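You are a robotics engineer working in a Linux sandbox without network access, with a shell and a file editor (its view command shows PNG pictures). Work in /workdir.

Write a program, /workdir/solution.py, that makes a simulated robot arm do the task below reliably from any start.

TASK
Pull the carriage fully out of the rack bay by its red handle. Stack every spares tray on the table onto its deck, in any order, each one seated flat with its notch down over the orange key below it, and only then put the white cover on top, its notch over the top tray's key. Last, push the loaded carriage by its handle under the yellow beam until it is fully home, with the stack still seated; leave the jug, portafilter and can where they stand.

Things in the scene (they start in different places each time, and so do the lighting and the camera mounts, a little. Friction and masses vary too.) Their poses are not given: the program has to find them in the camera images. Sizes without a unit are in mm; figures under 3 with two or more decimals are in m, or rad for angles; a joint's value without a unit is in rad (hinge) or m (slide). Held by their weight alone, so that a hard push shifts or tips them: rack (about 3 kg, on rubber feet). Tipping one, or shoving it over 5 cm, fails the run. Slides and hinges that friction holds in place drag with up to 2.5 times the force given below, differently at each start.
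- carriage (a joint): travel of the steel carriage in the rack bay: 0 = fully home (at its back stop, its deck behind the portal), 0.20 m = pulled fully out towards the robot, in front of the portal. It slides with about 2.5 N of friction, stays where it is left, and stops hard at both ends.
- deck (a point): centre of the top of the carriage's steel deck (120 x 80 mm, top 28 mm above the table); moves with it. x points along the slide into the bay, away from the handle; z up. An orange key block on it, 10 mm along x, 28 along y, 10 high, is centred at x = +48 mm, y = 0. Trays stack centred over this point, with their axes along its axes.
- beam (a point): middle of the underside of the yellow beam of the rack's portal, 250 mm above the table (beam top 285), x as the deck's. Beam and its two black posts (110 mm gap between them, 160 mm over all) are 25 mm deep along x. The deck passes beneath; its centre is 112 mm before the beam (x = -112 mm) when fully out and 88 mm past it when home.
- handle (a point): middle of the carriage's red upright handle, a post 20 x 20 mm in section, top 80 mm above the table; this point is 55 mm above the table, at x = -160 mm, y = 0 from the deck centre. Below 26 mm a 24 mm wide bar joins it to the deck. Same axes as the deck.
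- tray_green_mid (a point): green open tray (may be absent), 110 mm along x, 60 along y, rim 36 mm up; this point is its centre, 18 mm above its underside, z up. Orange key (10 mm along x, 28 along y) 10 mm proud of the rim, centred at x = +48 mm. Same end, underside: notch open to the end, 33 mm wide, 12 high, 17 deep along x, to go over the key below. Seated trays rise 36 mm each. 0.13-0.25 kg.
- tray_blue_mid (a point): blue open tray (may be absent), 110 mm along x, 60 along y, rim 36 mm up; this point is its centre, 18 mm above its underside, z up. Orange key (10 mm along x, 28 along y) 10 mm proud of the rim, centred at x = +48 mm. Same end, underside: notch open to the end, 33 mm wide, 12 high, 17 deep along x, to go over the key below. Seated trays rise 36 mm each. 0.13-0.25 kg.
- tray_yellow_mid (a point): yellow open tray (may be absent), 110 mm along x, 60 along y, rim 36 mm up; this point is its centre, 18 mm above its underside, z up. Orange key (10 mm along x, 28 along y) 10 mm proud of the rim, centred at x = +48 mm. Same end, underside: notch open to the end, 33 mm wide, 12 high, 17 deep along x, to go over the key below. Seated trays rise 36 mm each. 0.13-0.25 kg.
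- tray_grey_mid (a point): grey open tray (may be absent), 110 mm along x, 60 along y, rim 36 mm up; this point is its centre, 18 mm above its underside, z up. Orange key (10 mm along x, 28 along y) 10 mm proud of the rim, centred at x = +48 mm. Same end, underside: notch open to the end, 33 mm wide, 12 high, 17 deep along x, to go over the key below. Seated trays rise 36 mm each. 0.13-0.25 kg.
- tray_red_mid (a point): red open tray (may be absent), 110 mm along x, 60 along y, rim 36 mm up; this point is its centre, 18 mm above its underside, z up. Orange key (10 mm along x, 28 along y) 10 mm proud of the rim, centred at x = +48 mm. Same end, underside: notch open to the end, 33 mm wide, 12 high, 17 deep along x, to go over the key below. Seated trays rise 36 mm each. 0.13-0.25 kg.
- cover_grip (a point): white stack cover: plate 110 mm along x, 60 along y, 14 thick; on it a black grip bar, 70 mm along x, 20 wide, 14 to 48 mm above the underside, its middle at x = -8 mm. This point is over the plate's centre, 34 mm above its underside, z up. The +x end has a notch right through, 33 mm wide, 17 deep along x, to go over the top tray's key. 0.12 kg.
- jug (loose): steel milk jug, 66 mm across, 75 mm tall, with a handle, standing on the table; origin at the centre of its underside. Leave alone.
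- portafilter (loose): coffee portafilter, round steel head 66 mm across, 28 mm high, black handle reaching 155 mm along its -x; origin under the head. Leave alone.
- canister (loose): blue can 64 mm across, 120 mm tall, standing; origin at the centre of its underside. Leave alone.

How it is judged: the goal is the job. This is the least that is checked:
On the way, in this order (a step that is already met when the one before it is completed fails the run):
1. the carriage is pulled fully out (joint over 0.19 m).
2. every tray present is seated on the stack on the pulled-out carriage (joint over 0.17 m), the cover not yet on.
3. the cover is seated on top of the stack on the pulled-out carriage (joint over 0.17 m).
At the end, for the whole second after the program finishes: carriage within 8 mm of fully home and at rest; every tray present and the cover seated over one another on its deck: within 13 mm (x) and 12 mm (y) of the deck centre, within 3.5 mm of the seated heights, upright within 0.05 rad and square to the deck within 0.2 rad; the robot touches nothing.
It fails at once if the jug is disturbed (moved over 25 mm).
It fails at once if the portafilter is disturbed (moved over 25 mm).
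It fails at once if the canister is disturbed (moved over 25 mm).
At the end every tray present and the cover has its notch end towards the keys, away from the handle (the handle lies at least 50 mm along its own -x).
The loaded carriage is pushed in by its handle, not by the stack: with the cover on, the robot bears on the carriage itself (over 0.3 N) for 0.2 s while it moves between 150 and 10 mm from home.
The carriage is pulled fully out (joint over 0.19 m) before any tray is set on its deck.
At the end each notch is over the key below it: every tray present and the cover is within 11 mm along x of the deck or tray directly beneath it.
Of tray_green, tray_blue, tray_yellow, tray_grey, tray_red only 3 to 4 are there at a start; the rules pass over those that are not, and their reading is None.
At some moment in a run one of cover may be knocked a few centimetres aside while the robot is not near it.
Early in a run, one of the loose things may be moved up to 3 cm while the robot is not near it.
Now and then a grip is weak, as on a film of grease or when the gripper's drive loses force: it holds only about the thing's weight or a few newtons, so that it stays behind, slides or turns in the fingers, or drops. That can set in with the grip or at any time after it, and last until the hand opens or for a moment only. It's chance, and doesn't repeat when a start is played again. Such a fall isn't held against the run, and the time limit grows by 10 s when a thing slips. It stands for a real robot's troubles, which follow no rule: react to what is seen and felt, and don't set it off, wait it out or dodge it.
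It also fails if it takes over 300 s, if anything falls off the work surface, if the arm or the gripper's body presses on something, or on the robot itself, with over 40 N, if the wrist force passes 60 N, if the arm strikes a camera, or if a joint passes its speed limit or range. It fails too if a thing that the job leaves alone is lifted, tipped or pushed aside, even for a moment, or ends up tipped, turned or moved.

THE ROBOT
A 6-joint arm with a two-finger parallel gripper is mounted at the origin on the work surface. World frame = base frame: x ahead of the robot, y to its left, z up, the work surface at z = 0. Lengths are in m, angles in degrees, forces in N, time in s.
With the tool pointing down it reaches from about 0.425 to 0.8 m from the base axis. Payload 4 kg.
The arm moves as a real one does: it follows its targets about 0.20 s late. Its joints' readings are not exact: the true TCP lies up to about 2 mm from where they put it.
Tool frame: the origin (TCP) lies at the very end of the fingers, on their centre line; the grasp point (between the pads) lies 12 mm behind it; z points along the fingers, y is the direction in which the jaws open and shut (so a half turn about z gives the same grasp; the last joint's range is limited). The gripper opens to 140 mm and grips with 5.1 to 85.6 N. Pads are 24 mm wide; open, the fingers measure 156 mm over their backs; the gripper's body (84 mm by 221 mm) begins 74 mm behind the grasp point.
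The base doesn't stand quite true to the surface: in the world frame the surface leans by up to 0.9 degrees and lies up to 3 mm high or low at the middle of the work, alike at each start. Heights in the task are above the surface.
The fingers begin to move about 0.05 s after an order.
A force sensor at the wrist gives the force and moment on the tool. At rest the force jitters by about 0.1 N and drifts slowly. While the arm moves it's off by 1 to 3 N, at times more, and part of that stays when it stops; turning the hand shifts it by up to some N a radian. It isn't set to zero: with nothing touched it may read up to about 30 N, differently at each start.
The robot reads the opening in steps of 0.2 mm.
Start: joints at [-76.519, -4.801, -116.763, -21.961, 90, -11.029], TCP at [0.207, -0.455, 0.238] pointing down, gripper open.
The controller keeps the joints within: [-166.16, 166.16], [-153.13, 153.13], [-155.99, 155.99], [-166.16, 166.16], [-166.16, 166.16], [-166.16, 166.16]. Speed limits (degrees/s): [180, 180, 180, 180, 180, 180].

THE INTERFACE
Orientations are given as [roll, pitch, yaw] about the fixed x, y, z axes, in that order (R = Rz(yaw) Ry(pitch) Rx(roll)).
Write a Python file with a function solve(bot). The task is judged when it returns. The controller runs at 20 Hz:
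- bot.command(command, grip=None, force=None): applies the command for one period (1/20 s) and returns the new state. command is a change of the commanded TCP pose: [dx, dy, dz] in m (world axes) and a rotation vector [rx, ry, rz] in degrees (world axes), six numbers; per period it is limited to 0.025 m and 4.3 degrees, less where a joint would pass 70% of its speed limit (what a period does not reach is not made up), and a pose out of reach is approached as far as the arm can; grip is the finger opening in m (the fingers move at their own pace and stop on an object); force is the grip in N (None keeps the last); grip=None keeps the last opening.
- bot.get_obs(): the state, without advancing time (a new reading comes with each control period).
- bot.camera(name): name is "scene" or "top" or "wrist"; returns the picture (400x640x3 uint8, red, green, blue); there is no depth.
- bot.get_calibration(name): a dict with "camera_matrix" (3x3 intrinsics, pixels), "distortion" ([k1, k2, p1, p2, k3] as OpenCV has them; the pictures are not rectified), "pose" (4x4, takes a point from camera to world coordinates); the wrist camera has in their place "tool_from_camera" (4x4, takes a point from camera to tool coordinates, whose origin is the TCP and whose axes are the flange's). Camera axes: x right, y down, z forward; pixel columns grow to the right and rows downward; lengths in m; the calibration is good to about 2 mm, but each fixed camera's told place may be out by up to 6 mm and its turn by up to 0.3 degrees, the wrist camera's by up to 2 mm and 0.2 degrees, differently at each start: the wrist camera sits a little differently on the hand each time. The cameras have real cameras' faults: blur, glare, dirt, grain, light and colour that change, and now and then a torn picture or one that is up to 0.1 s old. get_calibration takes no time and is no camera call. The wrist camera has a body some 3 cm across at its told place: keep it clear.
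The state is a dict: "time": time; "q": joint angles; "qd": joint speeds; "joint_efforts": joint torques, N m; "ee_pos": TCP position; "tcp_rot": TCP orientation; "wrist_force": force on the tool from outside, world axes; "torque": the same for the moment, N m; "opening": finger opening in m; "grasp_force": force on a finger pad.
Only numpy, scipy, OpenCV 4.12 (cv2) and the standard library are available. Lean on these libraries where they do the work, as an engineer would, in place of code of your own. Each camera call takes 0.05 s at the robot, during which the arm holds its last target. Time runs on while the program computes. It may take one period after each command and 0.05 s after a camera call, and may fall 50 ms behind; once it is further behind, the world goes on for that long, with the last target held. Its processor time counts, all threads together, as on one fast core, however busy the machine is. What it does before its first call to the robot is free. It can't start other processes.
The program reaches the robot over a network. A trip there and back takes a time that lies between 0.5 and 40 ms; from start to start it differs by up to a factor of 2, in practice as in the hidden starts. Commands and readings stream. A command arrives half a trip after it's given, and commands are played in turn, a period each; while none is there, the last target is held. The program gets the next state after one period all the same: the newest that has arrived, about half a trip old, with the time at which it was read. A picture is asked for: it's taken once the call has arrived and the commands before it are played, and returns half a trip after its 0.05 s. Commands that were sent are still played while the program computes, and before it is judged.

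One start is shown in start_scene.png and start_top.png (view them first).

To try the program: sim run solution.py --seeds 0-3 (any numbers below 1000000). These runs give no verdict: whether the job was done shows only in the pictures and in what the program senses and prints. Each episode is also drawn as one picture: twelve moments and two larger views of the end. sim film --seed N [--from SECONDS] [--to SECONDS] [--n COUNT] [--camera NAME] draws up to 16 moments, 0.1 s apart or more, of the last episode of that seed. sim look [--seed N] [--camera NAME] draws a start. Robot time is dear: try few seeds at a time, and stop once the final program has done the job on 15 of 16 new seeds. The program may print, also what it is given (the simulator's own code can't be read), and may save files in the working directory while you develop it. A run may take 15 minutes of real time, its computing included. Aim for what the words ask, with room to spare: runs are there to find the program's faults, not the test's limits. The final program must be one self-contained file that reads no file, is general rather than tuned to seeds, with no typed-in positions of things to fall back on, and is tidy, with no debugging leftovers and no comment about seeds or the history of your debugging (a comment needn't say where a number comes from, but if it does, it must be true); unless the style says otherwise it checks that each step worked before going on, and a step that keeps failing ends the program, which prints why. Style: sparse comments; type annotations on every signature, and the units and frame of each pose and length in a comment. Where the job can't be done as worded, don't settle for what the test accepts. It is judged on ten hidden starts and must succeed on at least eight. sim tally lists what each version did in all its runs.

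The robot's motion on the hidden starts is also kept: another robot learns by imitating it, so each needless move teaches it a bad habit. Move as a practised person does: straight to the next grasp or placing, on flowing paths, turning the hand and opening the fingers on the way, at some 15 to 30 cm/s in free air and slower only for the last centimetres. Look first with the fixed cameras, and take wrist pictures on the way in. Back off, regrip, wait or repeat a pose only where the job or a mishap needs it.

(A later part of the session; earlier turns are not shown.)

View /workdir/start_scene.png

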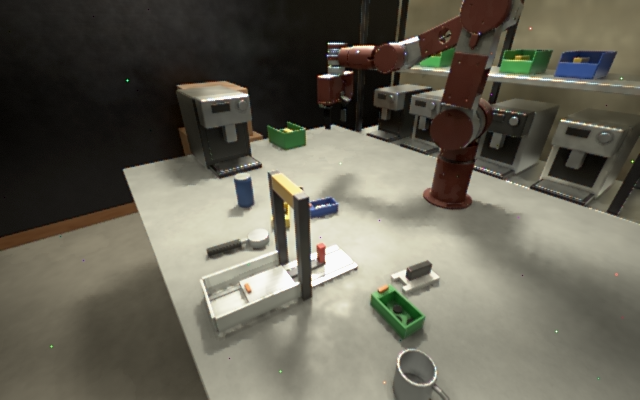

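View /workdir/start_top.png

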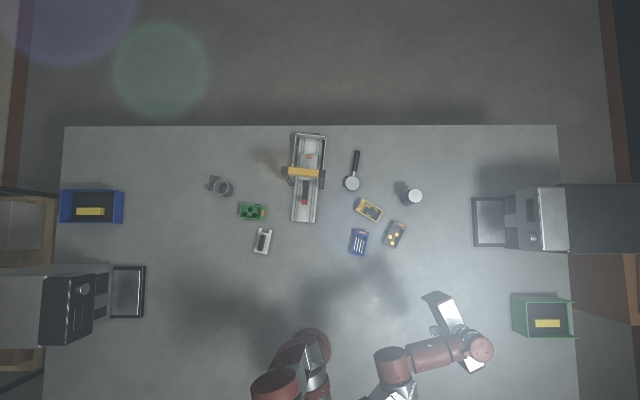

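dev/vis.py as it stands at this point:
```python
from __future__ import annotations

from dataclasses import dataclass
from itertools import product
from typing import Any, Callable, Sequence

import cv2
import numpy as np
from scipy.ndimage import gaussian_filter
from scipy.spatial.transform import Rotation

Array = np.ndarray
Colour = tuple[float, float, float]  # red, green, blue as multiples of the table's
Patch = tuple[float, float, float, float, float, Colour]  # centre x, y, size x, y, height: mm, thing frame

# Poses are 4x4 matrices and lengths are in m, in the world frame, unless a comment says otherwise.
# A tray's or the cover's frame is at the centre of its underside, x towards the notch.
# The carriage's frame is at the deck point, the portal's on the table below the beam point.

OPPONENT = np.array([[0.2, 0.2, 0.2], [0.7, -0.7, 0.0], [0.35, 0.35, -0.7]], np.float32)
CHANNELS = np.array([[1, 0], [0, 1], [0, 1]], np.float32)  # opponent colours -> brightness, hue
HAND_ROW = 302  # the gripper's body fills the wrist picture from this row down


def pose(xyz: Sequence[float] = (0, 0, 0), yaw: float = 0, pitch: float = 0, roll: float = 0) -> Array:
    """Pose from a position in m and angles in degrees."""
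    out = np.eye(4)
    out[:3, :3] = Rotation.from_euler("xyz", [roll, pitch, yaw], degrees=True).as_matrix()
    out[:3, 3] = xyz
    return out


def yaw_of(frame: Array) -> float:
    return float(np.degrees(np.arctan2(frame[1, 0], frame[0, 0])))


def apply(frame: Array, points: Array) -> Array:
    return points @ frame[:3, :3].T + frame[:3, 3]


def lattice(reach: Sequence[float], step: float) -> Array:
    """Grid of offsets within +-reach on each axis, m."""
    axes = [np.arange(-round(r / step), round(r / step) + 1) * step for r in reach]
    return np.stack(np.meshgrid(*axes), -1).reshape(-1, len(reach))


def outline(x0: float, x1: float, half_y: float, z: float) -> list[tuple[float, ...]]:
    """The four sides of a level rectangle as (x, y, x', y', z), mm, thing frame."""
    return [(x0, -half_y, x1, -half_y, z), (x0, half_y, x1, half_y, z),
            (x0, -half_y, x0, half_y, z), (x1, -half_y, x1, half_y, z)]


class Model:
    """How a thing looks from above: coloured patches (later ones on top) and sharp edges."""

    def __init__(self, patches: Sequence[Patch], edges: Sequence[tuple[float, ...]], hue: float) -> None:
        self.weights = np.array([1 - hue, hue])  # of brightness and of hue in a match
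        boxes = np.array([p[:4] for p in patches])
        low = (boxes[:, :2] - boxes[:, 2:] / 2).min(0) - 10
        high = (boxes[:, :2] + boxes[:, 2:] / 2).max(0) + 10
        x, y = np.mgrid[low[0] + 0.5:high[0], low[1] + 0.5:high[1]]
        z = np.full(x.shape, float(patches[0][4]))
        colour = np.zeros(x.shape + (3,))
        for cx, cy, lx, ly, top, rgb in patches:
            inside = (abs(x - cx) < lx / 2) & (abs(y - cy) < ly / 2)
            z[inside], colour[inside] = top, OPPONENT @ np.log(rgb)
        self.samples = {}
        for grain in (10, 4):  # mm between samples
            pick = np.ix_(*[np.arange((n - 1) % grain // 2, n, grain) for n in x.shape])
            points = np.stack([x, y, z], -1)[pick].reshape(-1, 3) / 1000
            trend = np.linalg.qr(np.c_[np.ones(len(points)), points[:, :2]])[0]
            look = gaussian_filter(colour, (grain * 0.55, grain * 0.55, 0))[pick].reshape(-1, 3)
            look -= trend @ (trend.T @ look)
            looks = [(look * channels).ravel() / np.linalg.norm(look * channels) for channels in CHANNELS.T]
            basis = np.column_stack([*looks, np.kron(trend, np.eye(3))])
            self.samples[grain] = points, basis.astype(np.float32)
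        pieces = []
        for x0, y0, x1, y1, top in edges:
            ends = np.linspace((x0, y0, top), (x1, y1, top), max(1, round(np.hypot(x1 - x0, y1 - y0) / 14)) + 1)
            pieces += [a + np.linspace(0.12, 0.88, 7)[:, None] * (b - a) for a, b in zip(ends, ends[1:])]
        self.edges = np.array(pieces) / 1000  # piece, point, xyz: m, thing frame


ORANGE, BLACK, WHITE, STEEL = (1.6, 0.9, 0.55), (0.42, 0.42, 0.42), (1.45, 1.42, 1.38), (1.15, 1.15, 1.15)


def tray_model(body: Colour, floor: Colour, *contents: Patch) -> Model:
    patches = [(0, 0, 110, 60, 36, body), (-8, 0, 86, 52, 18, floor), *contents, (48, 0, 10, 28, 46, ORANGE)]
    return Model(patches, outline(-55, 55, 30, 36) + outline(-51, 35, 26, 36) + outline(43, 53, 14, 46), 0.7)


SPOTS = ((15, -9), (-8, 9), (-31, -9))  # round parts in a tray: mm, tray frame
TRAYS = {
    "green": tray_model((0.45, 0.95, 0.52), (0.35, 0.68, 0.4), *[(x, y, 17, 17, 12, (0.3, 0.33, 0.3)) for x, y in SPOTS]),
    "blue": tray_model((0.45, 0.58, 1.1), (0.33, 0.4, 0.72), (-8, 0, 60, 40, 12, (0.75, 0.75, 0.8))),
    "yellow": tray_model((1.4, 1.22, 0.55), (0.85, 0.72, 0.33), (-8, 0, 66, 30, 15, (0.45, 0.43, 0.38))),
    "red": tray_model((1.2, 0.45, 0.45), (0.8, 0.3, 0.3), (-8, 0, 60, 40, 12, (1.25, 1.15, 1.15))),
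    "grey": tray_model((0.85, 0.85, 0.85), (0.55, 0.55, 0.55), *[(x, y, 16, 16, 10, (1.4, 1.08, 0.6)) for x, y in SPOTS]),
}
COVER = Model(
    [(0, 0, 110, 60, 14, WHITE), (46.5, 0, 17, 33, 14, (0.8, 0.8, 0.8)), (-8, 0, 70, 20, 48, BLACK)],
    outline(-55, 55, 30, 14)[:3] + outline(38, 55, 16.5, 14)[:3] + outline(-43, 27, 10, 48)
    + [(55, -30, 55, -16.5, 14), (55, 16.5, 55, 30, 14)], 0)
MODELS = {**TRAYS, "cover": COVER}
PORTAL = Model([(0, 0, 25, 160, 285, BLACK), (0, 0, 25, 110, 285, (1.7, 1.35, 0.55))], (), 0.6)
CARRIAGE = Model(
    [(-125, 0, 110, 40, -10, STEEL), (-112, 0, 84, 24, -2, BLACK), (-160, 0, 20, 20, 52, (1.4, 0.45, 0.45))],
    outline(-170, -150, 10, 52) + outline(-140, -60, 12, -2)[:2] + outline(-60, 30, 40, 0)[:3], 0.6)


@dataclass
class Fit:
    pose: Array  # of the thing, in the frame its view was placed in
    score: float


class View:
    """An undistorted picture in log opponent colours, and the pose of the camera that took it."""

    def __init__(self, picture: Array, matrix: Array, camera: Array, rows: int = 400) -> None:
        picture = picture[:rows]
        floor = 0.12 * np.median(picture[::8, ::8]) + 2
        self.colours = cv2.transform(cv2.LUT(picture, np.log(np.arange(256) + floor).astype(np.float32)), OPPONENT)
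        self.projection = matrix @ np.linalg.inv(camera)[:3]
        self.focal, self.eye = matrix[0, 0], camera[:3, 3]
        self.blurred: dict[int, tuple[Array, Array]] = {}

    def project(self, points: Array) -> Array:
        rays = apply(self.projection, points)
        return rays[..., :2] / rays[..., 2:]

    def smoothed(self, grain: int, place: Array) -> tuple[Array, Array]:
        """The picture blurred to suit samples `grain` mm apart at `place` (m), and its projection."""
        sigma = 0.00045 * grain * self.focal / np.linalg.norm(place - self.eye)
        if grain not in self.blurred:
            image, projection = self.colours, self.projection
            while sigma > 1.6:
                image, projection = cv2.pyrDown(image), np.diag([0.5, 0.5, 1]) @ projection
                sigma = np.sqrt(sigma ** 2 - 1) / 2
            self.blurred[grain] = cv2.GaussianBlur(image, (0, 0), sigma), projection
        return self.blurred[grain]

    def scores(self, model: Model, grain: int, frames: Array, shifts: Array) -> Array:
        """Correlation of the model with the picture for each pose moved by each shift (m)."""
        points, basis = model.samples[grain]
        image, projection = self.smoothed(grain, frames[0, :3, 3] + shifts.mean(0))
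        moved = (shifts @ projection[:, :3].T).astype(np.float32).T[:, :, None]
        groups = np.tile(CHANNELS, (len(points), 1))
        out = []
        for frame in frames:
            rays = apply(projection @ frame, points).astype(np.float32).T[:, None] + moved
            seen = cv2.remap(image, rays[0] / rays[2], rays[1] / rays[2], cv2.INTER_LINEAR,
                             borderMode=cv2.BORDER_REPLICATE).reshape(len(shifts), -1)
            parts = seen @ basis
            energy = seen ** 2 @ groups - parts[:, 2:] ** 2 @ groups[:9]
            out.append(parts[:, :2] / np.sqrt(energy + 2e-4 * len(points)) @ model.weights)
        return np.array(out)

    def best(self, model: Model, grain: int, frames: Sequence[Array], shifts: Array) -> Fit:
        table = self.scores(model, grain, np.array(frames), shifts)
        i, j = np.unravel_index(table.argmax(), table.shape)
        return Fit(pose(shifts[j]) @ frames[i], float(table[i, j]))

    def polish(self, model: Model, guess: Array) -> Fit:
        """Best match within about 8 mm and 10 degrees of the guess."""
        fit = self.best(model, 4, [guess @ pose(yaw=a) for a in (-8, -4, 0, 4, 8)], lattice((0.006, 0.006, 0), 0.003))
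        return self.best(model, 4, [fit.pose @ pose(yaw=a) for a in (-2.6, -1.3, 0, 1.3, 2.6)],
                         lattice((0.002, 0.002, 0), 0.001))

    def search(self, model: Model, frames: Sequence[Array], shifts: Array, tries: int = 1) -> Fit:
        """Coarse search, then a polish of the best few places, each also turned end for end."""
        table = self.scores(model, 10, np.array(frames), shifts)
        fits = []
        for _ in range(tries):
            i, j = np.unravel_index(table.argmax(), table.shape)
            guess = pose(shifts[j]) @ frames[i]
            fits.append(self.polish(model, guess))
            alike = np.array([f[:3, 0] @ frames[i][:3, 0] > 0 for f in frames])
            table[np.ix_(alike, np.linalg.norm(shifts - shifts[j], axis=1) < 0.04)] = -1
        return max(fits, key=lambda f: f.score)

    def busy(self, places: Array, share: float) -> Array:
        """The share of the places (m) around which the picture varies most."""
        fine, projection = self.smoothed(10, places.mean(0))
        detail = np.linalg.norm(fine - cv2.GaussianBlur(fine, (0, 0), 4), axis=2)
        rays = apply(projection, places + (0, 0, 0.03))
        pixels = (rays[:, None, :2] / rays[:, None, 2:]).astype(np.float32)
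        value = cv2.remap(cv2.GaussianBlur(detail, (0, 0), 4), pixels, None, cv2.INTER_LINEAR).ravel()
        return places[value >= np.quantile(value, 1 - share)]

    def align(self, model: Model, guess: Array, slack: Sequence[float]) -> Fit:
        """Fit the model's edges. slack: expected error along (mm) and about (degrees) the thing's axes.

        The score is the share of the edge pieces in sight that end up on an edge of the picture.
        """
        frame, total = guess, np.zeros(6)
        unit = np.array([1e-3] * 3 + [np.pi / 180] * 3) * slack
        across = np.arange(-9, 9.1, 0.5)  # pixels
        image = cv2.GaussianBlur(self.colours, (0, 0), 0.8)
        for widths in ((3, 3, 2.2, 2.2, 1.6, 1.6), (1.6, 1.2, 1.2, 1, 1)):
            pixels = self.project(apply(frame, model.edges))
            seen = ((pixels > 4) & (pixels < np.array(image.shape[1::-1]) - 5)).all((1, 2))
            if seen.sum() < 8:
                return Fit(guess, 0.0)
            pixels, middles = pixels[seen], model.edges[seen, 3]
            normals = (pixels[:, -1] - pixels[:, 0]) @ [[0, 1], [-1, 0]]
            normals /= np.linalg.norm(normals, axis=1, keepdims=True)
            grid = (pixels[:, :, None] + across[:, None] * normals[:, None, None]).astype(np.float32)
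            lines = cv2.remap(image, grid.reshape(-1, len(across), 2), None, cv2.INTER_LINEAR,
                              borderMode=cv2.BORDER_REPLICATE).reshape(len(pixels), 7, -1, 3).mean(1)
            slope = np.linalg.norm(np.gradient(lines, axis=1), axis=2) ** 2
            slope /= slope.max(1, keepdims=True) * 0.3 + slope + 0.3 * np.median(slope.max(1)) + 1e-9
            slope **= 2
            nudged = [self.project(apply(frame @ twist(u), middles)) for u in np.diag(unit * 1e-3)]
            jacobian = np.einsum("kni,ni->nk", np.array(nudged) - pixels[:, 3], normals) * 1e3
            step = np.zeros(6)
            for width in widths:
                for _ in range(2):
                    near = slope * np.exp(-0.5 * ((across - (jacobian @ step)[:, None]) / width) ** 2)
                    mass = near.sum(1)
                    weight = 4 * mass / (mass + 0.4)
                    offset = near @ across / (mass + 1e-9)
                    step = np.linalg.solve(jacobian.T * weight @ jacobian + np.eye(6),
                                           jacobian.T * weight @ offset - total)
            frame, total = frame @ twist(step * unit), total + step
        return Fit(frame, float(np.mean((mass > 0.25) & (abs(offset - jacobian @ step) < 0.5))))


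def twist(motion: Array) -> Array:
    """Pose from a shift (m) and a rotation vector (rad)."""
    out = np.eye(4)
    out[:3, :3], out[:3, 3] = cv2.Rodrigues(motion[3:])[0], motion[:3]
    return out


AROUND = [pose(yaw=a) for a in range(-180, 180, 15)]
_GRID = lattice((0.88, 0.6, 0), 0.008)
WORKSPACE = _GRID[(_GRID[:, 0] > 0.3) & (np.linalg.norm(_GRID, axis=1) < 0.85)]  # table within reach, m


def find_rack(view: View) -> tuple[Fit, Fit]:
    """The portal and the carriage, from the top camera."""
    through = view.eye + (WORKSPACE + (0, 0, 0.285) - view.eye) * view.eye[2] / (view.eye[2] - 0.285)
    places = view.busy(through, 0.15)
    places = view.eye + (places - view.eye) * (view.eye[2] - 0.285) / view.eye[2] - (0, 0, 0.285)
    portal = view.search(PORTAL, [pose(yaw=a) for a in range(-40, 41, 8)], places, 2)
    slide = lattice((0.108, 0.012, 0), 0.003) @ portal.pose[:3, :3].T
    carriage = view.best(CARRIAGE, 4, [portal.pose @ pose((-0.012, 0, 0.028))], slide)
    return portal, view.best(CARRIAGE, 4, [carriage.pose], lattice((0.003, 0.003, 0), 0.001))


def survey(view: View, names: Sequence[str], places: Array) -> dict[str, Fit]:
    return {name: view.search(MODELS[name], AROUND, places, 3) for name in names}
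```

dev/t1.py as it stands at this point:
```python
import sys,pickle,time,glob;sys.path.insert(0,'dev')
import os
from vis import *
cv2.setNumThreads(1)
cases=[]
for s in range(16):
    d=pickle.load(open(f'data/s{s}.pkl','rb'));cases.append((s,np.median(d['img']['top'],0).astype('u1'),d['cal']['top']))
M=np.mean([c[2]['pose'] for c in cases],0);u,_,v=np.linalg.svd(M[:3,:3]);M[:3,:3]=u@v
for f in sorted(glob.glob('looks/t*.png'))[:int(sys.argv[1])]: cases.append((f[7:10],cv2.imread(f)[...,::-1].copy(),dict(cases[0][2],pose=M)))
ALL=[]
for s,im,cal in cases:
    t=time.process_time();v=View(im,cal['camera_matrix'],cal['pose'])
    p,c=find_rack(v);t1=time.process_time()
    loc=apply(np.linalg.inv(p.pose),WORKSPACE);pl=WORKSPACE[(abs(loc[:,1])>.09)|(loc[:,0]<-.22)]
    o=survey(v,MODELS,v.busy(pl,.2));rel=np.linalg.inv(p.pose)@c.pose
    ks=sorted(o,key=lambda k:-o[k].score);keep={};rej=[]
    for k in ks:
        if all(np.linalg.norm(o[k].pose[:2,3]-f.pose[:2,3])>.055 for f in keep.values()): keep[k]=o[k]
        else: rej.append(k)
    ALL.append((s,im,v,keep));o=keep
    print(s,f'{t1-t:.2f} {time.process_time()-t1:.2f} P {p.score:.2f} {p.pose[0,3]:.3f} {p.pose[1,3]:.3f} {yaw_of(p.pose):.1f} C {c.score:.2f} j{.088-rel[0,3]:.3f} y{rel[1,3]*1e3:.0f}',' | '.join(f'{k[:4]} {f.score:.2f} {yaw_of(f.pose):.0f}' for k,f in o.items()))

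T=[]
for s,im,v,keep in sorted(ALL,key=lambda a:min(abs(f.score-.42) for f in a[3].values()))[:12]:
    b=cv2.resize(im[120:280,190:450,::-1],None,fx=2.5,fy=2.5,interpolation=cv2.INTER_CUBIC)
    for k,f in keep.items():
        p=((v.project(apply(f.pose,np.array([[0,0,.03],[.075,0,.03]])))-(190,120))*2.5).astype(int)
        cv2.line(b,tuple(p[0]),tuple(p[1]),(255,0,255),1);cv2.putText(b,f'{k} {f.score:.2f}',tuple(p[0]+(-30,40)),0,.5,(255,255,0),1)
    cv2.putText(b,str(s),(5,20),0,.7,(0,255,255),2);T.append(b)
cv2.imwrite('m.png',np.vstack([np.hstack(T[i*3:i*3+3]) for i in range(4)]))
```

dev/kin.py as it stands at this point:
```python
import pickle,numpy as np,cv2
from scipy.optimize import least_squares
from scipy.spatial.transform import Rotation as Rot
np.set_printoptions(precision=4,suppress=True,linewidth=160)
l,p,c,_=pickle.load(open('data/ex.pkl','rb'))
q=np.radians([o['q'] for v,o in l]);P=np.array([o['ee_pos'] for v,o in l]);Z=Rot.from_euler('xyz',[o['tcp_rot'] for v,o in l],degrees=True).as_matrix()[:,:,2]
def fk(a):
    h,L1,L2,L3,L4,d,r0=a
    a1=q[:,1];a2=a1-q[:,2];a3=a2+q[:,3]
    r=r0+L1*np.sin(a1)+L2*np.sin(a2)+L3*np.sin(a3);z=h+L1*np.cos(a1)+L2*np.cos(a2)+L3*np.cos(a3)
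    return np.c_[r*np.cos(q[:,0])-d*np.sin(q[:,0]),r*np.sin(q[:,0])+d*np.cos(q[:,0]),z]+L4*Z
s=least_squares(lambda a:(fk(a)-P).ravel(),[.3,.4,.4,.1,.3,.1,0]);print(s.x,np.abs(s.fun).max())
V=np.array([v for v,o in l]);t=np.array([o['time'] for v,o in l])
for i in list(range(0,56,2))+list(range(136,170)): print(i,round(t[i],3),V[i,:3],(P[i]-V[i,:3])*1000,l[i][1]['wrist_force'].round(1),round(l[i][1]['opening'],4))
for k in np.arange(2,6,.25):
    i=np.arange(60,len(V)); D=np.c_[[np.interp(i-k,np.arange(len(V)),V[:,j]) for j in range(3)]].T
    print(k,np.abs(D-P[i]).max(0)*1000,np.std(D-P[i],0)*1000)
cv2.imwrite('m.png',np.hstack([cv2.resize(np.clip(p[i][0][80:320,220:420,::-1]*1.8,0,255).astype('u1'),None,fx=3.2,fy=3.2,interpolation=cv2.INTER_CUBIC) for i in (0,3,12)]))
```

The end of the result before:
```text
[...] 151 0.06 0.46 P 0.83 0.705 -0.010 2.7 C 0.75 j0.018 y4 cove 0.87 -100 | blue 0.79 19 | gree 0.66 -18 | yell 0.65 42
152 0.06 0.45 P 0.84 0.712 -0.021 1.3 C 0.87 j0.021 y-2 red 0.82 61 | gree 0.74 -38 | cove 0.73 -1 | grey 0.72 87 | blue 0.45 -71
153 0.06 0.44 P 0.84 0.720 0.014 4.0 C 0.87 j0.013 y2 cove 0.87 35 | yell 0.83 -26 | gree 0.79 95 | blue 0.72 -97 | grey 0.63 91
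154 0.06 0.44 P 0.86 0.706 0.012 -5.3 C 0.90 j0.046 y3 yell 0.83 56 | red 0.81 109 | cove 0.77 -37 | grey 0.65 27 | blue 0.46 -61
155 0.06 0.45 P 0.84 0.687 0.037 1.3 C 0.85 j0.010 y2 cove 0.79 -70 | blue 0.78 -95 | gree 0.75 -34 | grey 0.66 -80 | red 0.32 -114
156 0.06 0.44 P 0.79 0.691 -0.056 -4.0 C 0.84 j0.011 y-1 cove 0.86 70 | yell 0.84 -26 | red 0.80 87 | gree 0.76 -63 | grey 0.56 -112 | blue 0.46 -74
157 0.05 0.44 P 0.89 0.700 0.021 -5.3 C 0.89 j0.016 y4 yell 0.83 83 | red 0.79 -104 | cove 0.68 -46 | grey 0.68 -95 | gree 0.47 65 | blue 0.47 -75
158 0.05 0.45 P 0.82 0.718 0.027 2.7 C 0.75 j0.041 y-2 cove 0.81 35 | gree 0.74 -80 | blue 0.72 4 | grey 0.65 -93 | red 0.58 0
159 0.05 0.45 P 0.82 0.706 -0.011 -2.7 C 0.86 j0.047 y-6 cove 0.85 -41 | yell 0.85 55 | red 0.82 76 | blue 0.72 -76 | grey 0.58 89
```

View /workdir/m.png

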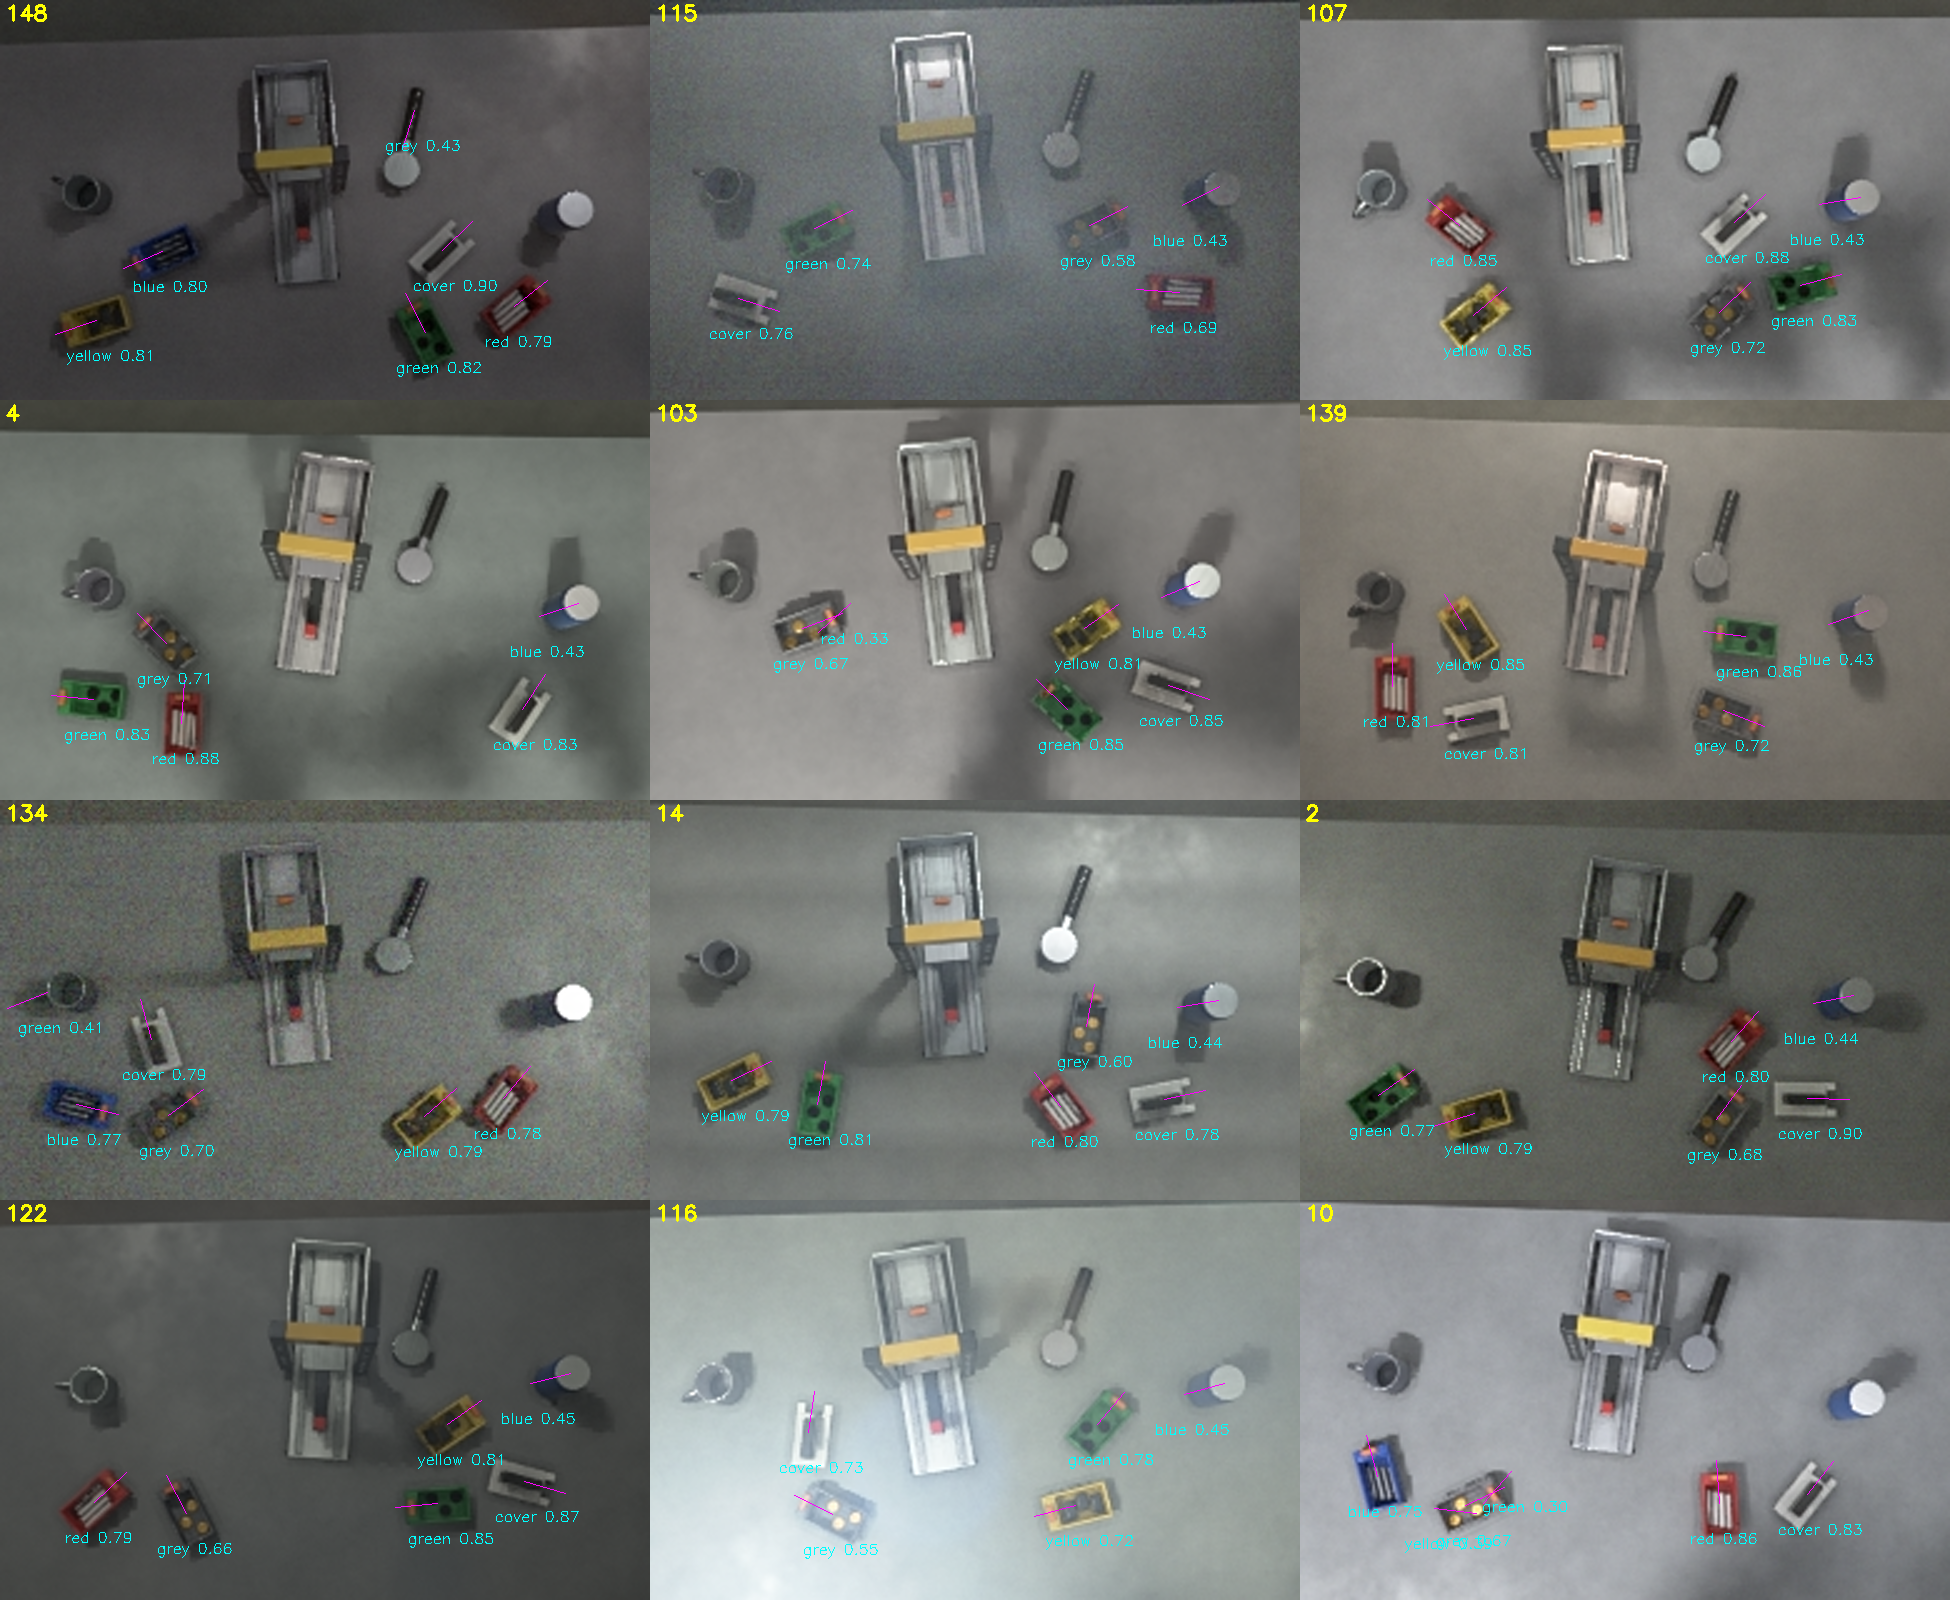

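```bash
cd /workdir; python3 - <<'E'
s=open('dev/vis.py').read()
s=s.replace("\n\n@dataclass\nclass Fit","CAN = Model([(0, 0, 58, 58, 120, STEEL), (-50, 0, 42, 56, 120, (0.4, 0.55, 1.0))], (), 0.8)  # lid, and side as seen\n\n\n@dataclass\nclass Fit")
open('dev/vis.py','w').write(s)
t=open('dev/t1.py').read()
t=t[:t.index("ALL=[]")]+'''
T=[];R=[]
for s,im,cal in cases:
    v=View(im,cal['camera_matrix'],cal['pose'])
    p,c=find_rack(v)
    loc=apply(np.linalg.inv(p.pose),WORKSPACE);pl=v.busy(WORKSPACE[(abs(loc[:,1])>.09)|(loc[:,0]<-.22)],.2)
    o=survey(v,MODELS,pl);o={k:f for k,f in o.items() if f.score>.54}
    pl=pl[np.all([np.linalg.norm(pl-f.pose[:3,3],axis=1)>.09 for f in o.values()],0)]
    can=v.search(CAN,AROUND,pl);cl=[]
    for f in o.values():
        d=abs(apply(np.linalg.inv(f.pose),can.pose[:3,3]))[:2]-(.042,.1105);cl.append(np.linalg.norm(np.maximum(d,0))-.032)
    f=o['cover'];g=v.search(COVER,[f.pose@pose(yaw=180)],lattice((.024,.024,0),.008))
    R.append((s,can.score,min(cl),*can.pose[:2,3]));T.append((f.score-g.score,s,f,v,im))
np.set_printoptions(precision=3,suppress=True)
R=np.array(R,float);print(R[np.argsort(R[:,2])][:10],R.min(0),R.max(0))
T.sort(key=lambda a:a[0]);B=[]
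for m,s,f,v,im in T[:10]:
    print(s,m,f.score,yaw_of(f.pose));u=v.project(f.pose[:3,3]).astype(int)
    B.append(cv2.resize(im[u[1]-24:u[1]+24,u[0]-24:u[0]+24,::-1],None,fx=8,fy=8,interpolation=cv2.INTER_CUBIC))
cv2.imwrite('m.png',np.vstack([np.hstack(B[:5]),np.hstack(B[5:])]))
'''
open('dev/t2.py','w').write(t)
E
OMP_NUM_THREADS=1 python3 dev/t2.py 60
cat > dev/t3.py <<'E'
import sys,pickle,time;sys.path.insert(0,'dev')
from vis import *
cv2.setNumThreads(1)
l,p,c,_=pickle.load(open('data/ex.pkl','rb'));B=[]
for i,m,xy,yaw in[(0,COVER,(.49,-.375),-105),(1,TRAYS['yellow'],(.61,-.255),-50),(2,TRAYS['blue'],(.46,-.21),-8),(3,TRAYS['blue'],(.46,-.21),-8),(5,CARRIAGE,(.785,-.015),0),(6,CARRIAGE,(.785,-.015),0),(10,TRAYS['green'],(.46,.21),57),(11,TRAYS['grey'],(.49,.37),-115),(12,TRAYS['grey'],(.49,.37),-115)]:
    im,o,_=p[i];t=time.process_time()
    im=cv2.medianBlur(cv2.undistort(im,c['camera_matrix'],c['distortion']),3)
    r=o['tcp_rot'];v=View(im,c['camera_matrix'],pose(o['ee_pos'],r[2],r[1],r[0])@c['tool_from_camera'],HAND_ROW)
    t1=time.process_time()
    if m is CARRIAGE: f=v.search(m,[pose((*xy,.028),yaw)],lattice((.024,.024,0),.008))
    else: f=v.search(m,[pose((*xy,0),yaw+a) for a in(-15,0,15)],lattice((.024,.024,0),.008))
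    t2=time.process_time();g=v.align(m,f.pose,(3,3,5,1,1,3));t3=time.process_time()
    print(i,np.round([t1-t,t2-t1,t3-t2],3),round(f.score,2),f.pose[:3,3].round(4),round(yaw_of(f.pose),1),'->',round(g.score,2),g.pose[:3,3].round(4),Rotation.from_matrix(g.pose[:3,:3]).as_euler('xyz',degrees=True).round(2))
    b=cv2.resize(np.clip(im[:300,220:420,::-1]*1.7,0,255).astype('u1'),None,fx=2,fy=2)
    for u in v.project(apply(g.pose,m.edges[:,::3])).reshape(-1,2): cv2.circle(b,tuple(((u-(220,0))*2+.5).round().astype(int)),1,(255,0,255),-1)
    B.append(b)
cv2.imwrite('w.png',np.vstack([np.hstack(B[:5]),np.hstack(B[5:]+[b*0])]))
E
OMP_NUM_THREADS=1 python3 dev/t3.py
```

View /workdir/m.png

View /workdir/w.png

```text
[[156.      0.794   0.018   0.649  -0.453]
 [149.      0.733   0.022   0.651  -0.447]
 [141.      0.829   0.024   0.644  -0.484]
 [  9.      0.814   0.027   0.672  -0.43 ]
 [ 12.      0.813   0.028   0.659  -0.443]
 [137.      0.83    0.03    0.676  -0.452]
 [ 13.      0.825   0.03    0.675  -0.443]
 [  6.      0.759   0.03    0.655  -0.432]
 [  0.      0.793   0.032   0.663  -0.418]
 [112.      0.792   0.033   0.67   -0.429]] [ 0.     0.67   0.018  0.624 -0.486] [159.      0.834   0.233   0.707  -0.416]
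143 -0.058580100536346436 0.680213212966919 -170.29999999999998
150 -0.053922414779663086 0.6619447469711304 101.0
15 -0.0001601576805114746 0.8255021572113037 -57.29999999999998
131 0.003567039966583252 0.7986816167831421 63.999999999999986
152 0.013781368732452393 0.7293551564216614 -1.3
129 0.020705819129943848 0.7214826345443726 -4.0
5 0.021101534366607666 0.7085162997245789 86.0
125 0.024831950664520264 0.880940854549408 83.29999999999998
133 0.025213956832885742 0.9181643128395081 102.3
127 0.027605414390563965 0.8131008744239807 7.0
0 [0.004 0.005 0.003] 0.76 [ 0.494 -0.375  0.   ] -107.7 -> 0.82 [ 0.4942 -0.377   0.0026] [ 3.6000e-01 -3.0000e-02 -1.0772e+02]
1 [0.003 0.004 0.003] 0.84 [ 0.613 -0.252  0.   ] -48.7 -> 0.78 [ 0.6138 -0.2543  0.0012] [ -0.4   -0.1  -49.56]
2 [0.003 0.005 0.003] 0.88 [ 0.465 -0.209  0.   ] -16.3 -> 0.74 [ 4.652e-01 -2.098e-01  2.000e-04] [-3.50e-01 -1.00e-02 -1.58e+01]
3 [0.003 0.005 0.003] 0.81 [ 0.466 -0.21   0.   ] -16.3 -> 0.8 [ 0.4661 -0.2103  0.0016] [ -0.55  -0.39 -15.72]
5 [0.002 0.004 0.002] 0.82 [ 0.786 -0.013  0.028] 0.0 -> 0.83 [ 0.7861 -0.0086  0.0261] [-0.17 -0.69  1.7 ]
6 [0.002 0.003 0.002] 0.8 [ 0.785 -0.013  0.028] 0.0 -> 0.82 [ 0.7862 -0.0089  0.0264] [-0.36 -1.    1.65]
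10 [0.003 0.004 0.002] 0.86 [0.458 0.216 0.   ] 53.0 -> 0.86 [ 0.4583  0.2166 -0.0006] [ 0.43  0.31 53.7 ]
11 [0.002 0.004 0.002] 0.73 [0.494 0.384 0.   ] -115.0 -> 0.24 [ 0.4921  0.3845 -0.0124] [  -0.98    0.62 -113.91]
12 [0.003 0.004 0.002] 0.66 [0.494 0.384 0.   ] -115.0 -> 0.45 [ 0.491   0.3839 -0.0104] [  -1.01   -0.13 -112.89]
```

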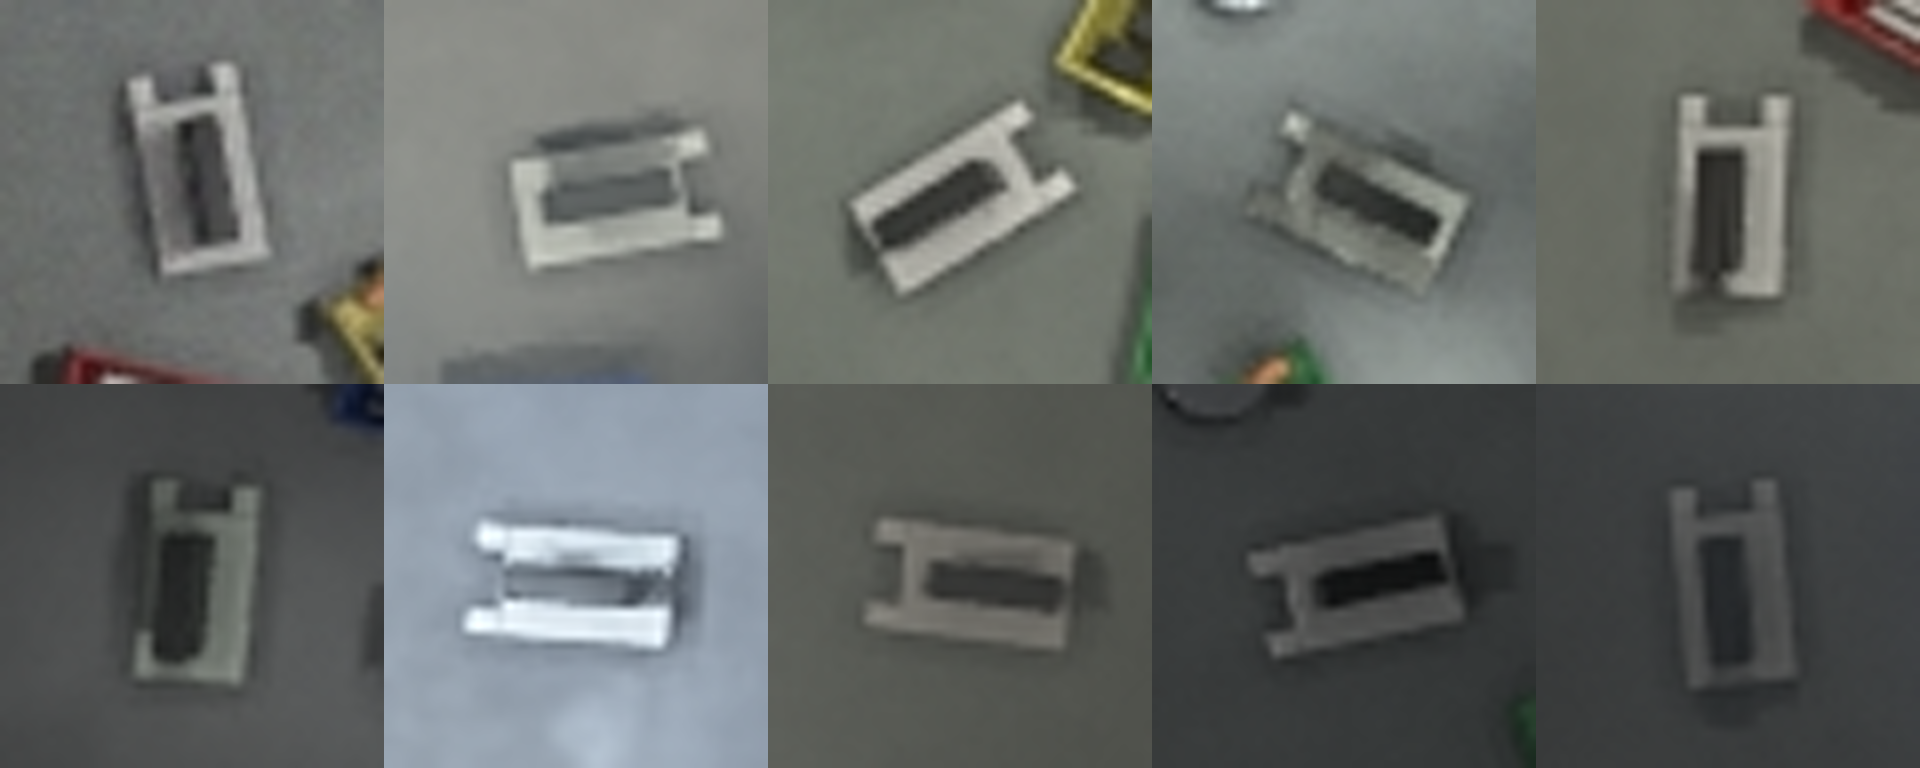

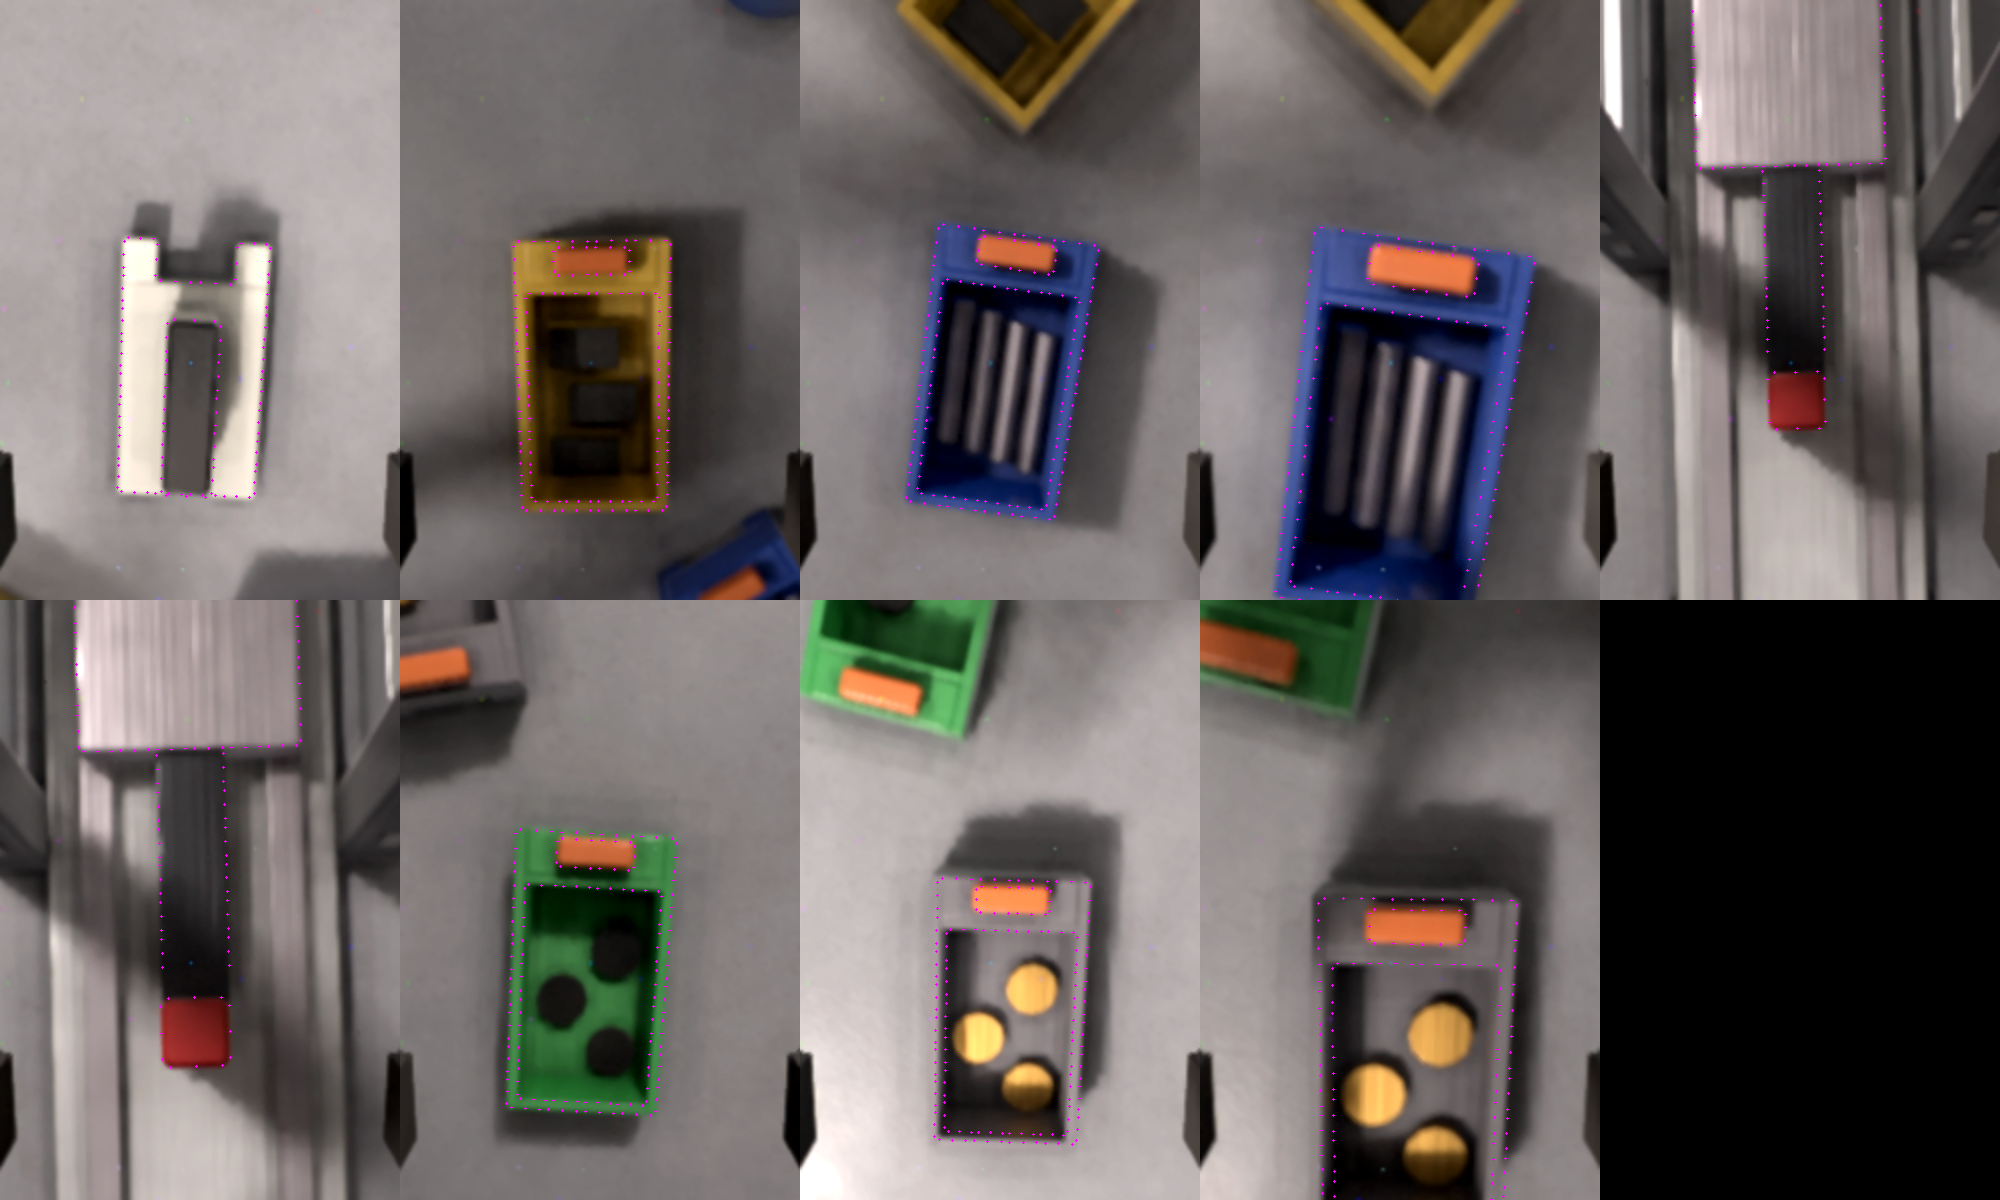

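```bash
cd /workdir; cat > dev/t4.py <<'E'
exec(open('dev/t1.py').read().split("ALL=[]")[0])
V=[]
for s,im,cal in cases:
    v=View(im,cal['camera_matrix'],cal['pose']);p,c=find_rack(v)
    loc=apply(np.linalg.inv(p.pose),WORKSPACE);pl=v.busy(WORKSPACE[(abs(loc[:,1])>.09)|(loc[:,0]<-.22)],.2)
    f=v.search(COVER,AROUND,pl,3).pose
    if abs(yaw_of(f))>125 or s=='150': f=f@pose(yaw=180)
    V.append((s,v,f))
def test(name,m):
    r=[]
    for s,v,f in V:
        a=[v.search(m,[f@pose(yaw=y)],lattice((.024,.024,0),.008)).score for y in(0,180)];r.append(a[0]-a[1])
    i=np.argsort(r)[:5];print(name,[(V[k][0],round(r[k],2)) for k in i],np.median(r).round(2))
g=lambda x:(x,x,x*.99)
for bar in(.42,.7,.9,1.1):
  for notch in(.5,.8,1):
    for z in (48,36):
      test((bar,notch,z),Model([(0,0,110,60,14,WHITE),(46.5,0,17,33,14,g(notch)),(-8,0,70,20,z,g(bar))],(),0))
for horn in (1.8,2.2):
  for bar in (.6,.9):
    test(('horn',horn,bar),Model([(0,0,110,60,14,WHITE),(42,0,26,60,14,g(horn)),(-50,0,10,60,14,g(horn)),(46.5,0,17,33,14,g(.7)),(-8,0,70,20,40,g(bar))],(),0))
E
OMP_NUM_THREADS=1 python3 dev/t4.py 60
```

```text
(0.42, 0.5, 48) [(5, -0.05), (15, -0.01), ('148', -0.01), ('131', -0.0), ('133', 0.01)] 0.08
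(0.42, 0.5, 36) [(5, -0.05), ('148', -0.01), ('131', -0.01), (15, -0.0), (7, 0.0)] 0.08
(0.42, 0.8, 48) [(5, -0.01), (15, -0.0), ('131', 0.0), ('152', 0.01), ('129', 0.02)] 0.06
(0.42, 0.8, 36) [(5, -0.01), ('131', -0.0), (15, 0.01), ('152', 0.02), ('133', 0.02)] 0.06
(0.42, 1, 48) [(15, 0.0), ('131', 0.01), ('135', 0.01), ('113', 0.01), ('152', 0.01)] 0.04
(0.42, 1, 36) [('131', 0.0), ('104', 0.01), (5, 0.01), (15, 0.01), ('152', 0.02)] 0.04
(0.7, 0.5, 48) [('148', -0.04), ('131', -0.02), (7, -0.01), (5, 0.01), ('106', 0.01)] 0.12
(0.7, 0.5, 36) [('148', -0.04), ('131', -0.02), (7, -0.0), ('106', 0.01), (5, 0.01)] 0.13
(0.7, 0.8, 48) [('131', -0.01), ('148', 0.03), ('112', 0.04), (11, 0.04), (7, 0.04)] 0.1
(0.7, 0.8, 36) [('131', -0.01), ('148', 0.03), ('112', 0.04), (11, 0.04), ('106', 0.04)] 0.1
(0.7, 1, 48) [('131', -0.0), ('104', 0.02), (11, 0.03), ('101', 0.04), ('112', 0.05)] 0.08
(0.7, 1, 36) [('131', -0.0), ('104', 0.01), (11, 0.03), (4, 0.04), ('101', 0.04)] 0.08
(0.9, 0.5, 48) [('148', -0.07), ('132', -0.04), ('131', -0.03), ('112', -0.01), (11, -0.01)] 0.1
(0.9, 0.5, 36) [('148', -0.07), (4, -0.05), ('143', -0.04), (11, -0.01), ('112', -0.01)] 0.1
(0.9, 0.8, 48) [('131', -0.02), ('148', 0.01), ('112', 0.04), (11, 0.04), (7, 0.04)] 0.12
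(0.9, 0.8, 36) [('131', -0.01), ('148', 0.01), (11, 0.04), ('112', 0.04), (4, 0.05)] 0.12
(0.9, 1, 48) [('131', -0.02), ('104', 0.02), ('101', 0.04), (4, 0.04), (11, 0.04)] 0.1
(0.9, 1, 36) [('131', -0.01), ('104', 0.02), (4, 0.03), (11, 0.04), ('101', 0.04)] 0.1
(1.1, 0.5, 48) [('130', -0.22), ('123', -0.21), ('154', -0.17), ('112', -0.15), (14, -0.13)] 0.0
(1.1, 0.5, 36) [('130', -0.22), ('123', -0.2), ('154', -0.17), ('112', -0.15), (14, -0.12)] 0.01
(1.1, 0.8, 48) [('130', -0.12), ('132', -0.04), (4, -0.04), ('128', -0.03), ('112', -0.03)] 0.09
(1.1, 0.8, 36) [('130', -0.12), (4, -0.03), ('132', -0.03), ('128', -0.03), ('112', -0.02)] 0.09
(1.1, 1, 48) [('101', -0.06), ('131', -0.03), (4, 0.01), ('104', 0.02), (10, 0.02)] 0.12
(1.1, 1, 36) [('101', -0.06), ('130', -0.04), ('131', -0.01), (4, 0.02), ('104', 0.02)] 0.12
('horn', 1.8, 0.6) [('131', 0.01), ('148', 0.04), ('106', 0.06), ('112', 0.06), (7, 0.06)] 0.12
('horn', 1.8, 0.9) [('131', 0.01), ('148', 0.03), ('106', 0.06), ('112', 0.07), (7, 0.07)] 0.16
('horn', 2.2, 0.6) [('131', 0.02), ('148', 0.06), ('106', 0.07), ('112', 0.08), ('133', 0.08)] 0.13
('horn', 2.2, 0.9) [('131', 0.02), ('148', 0.05), (5, 0.07), ('106', 0.08), (11, 0.09)] 0.17
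```

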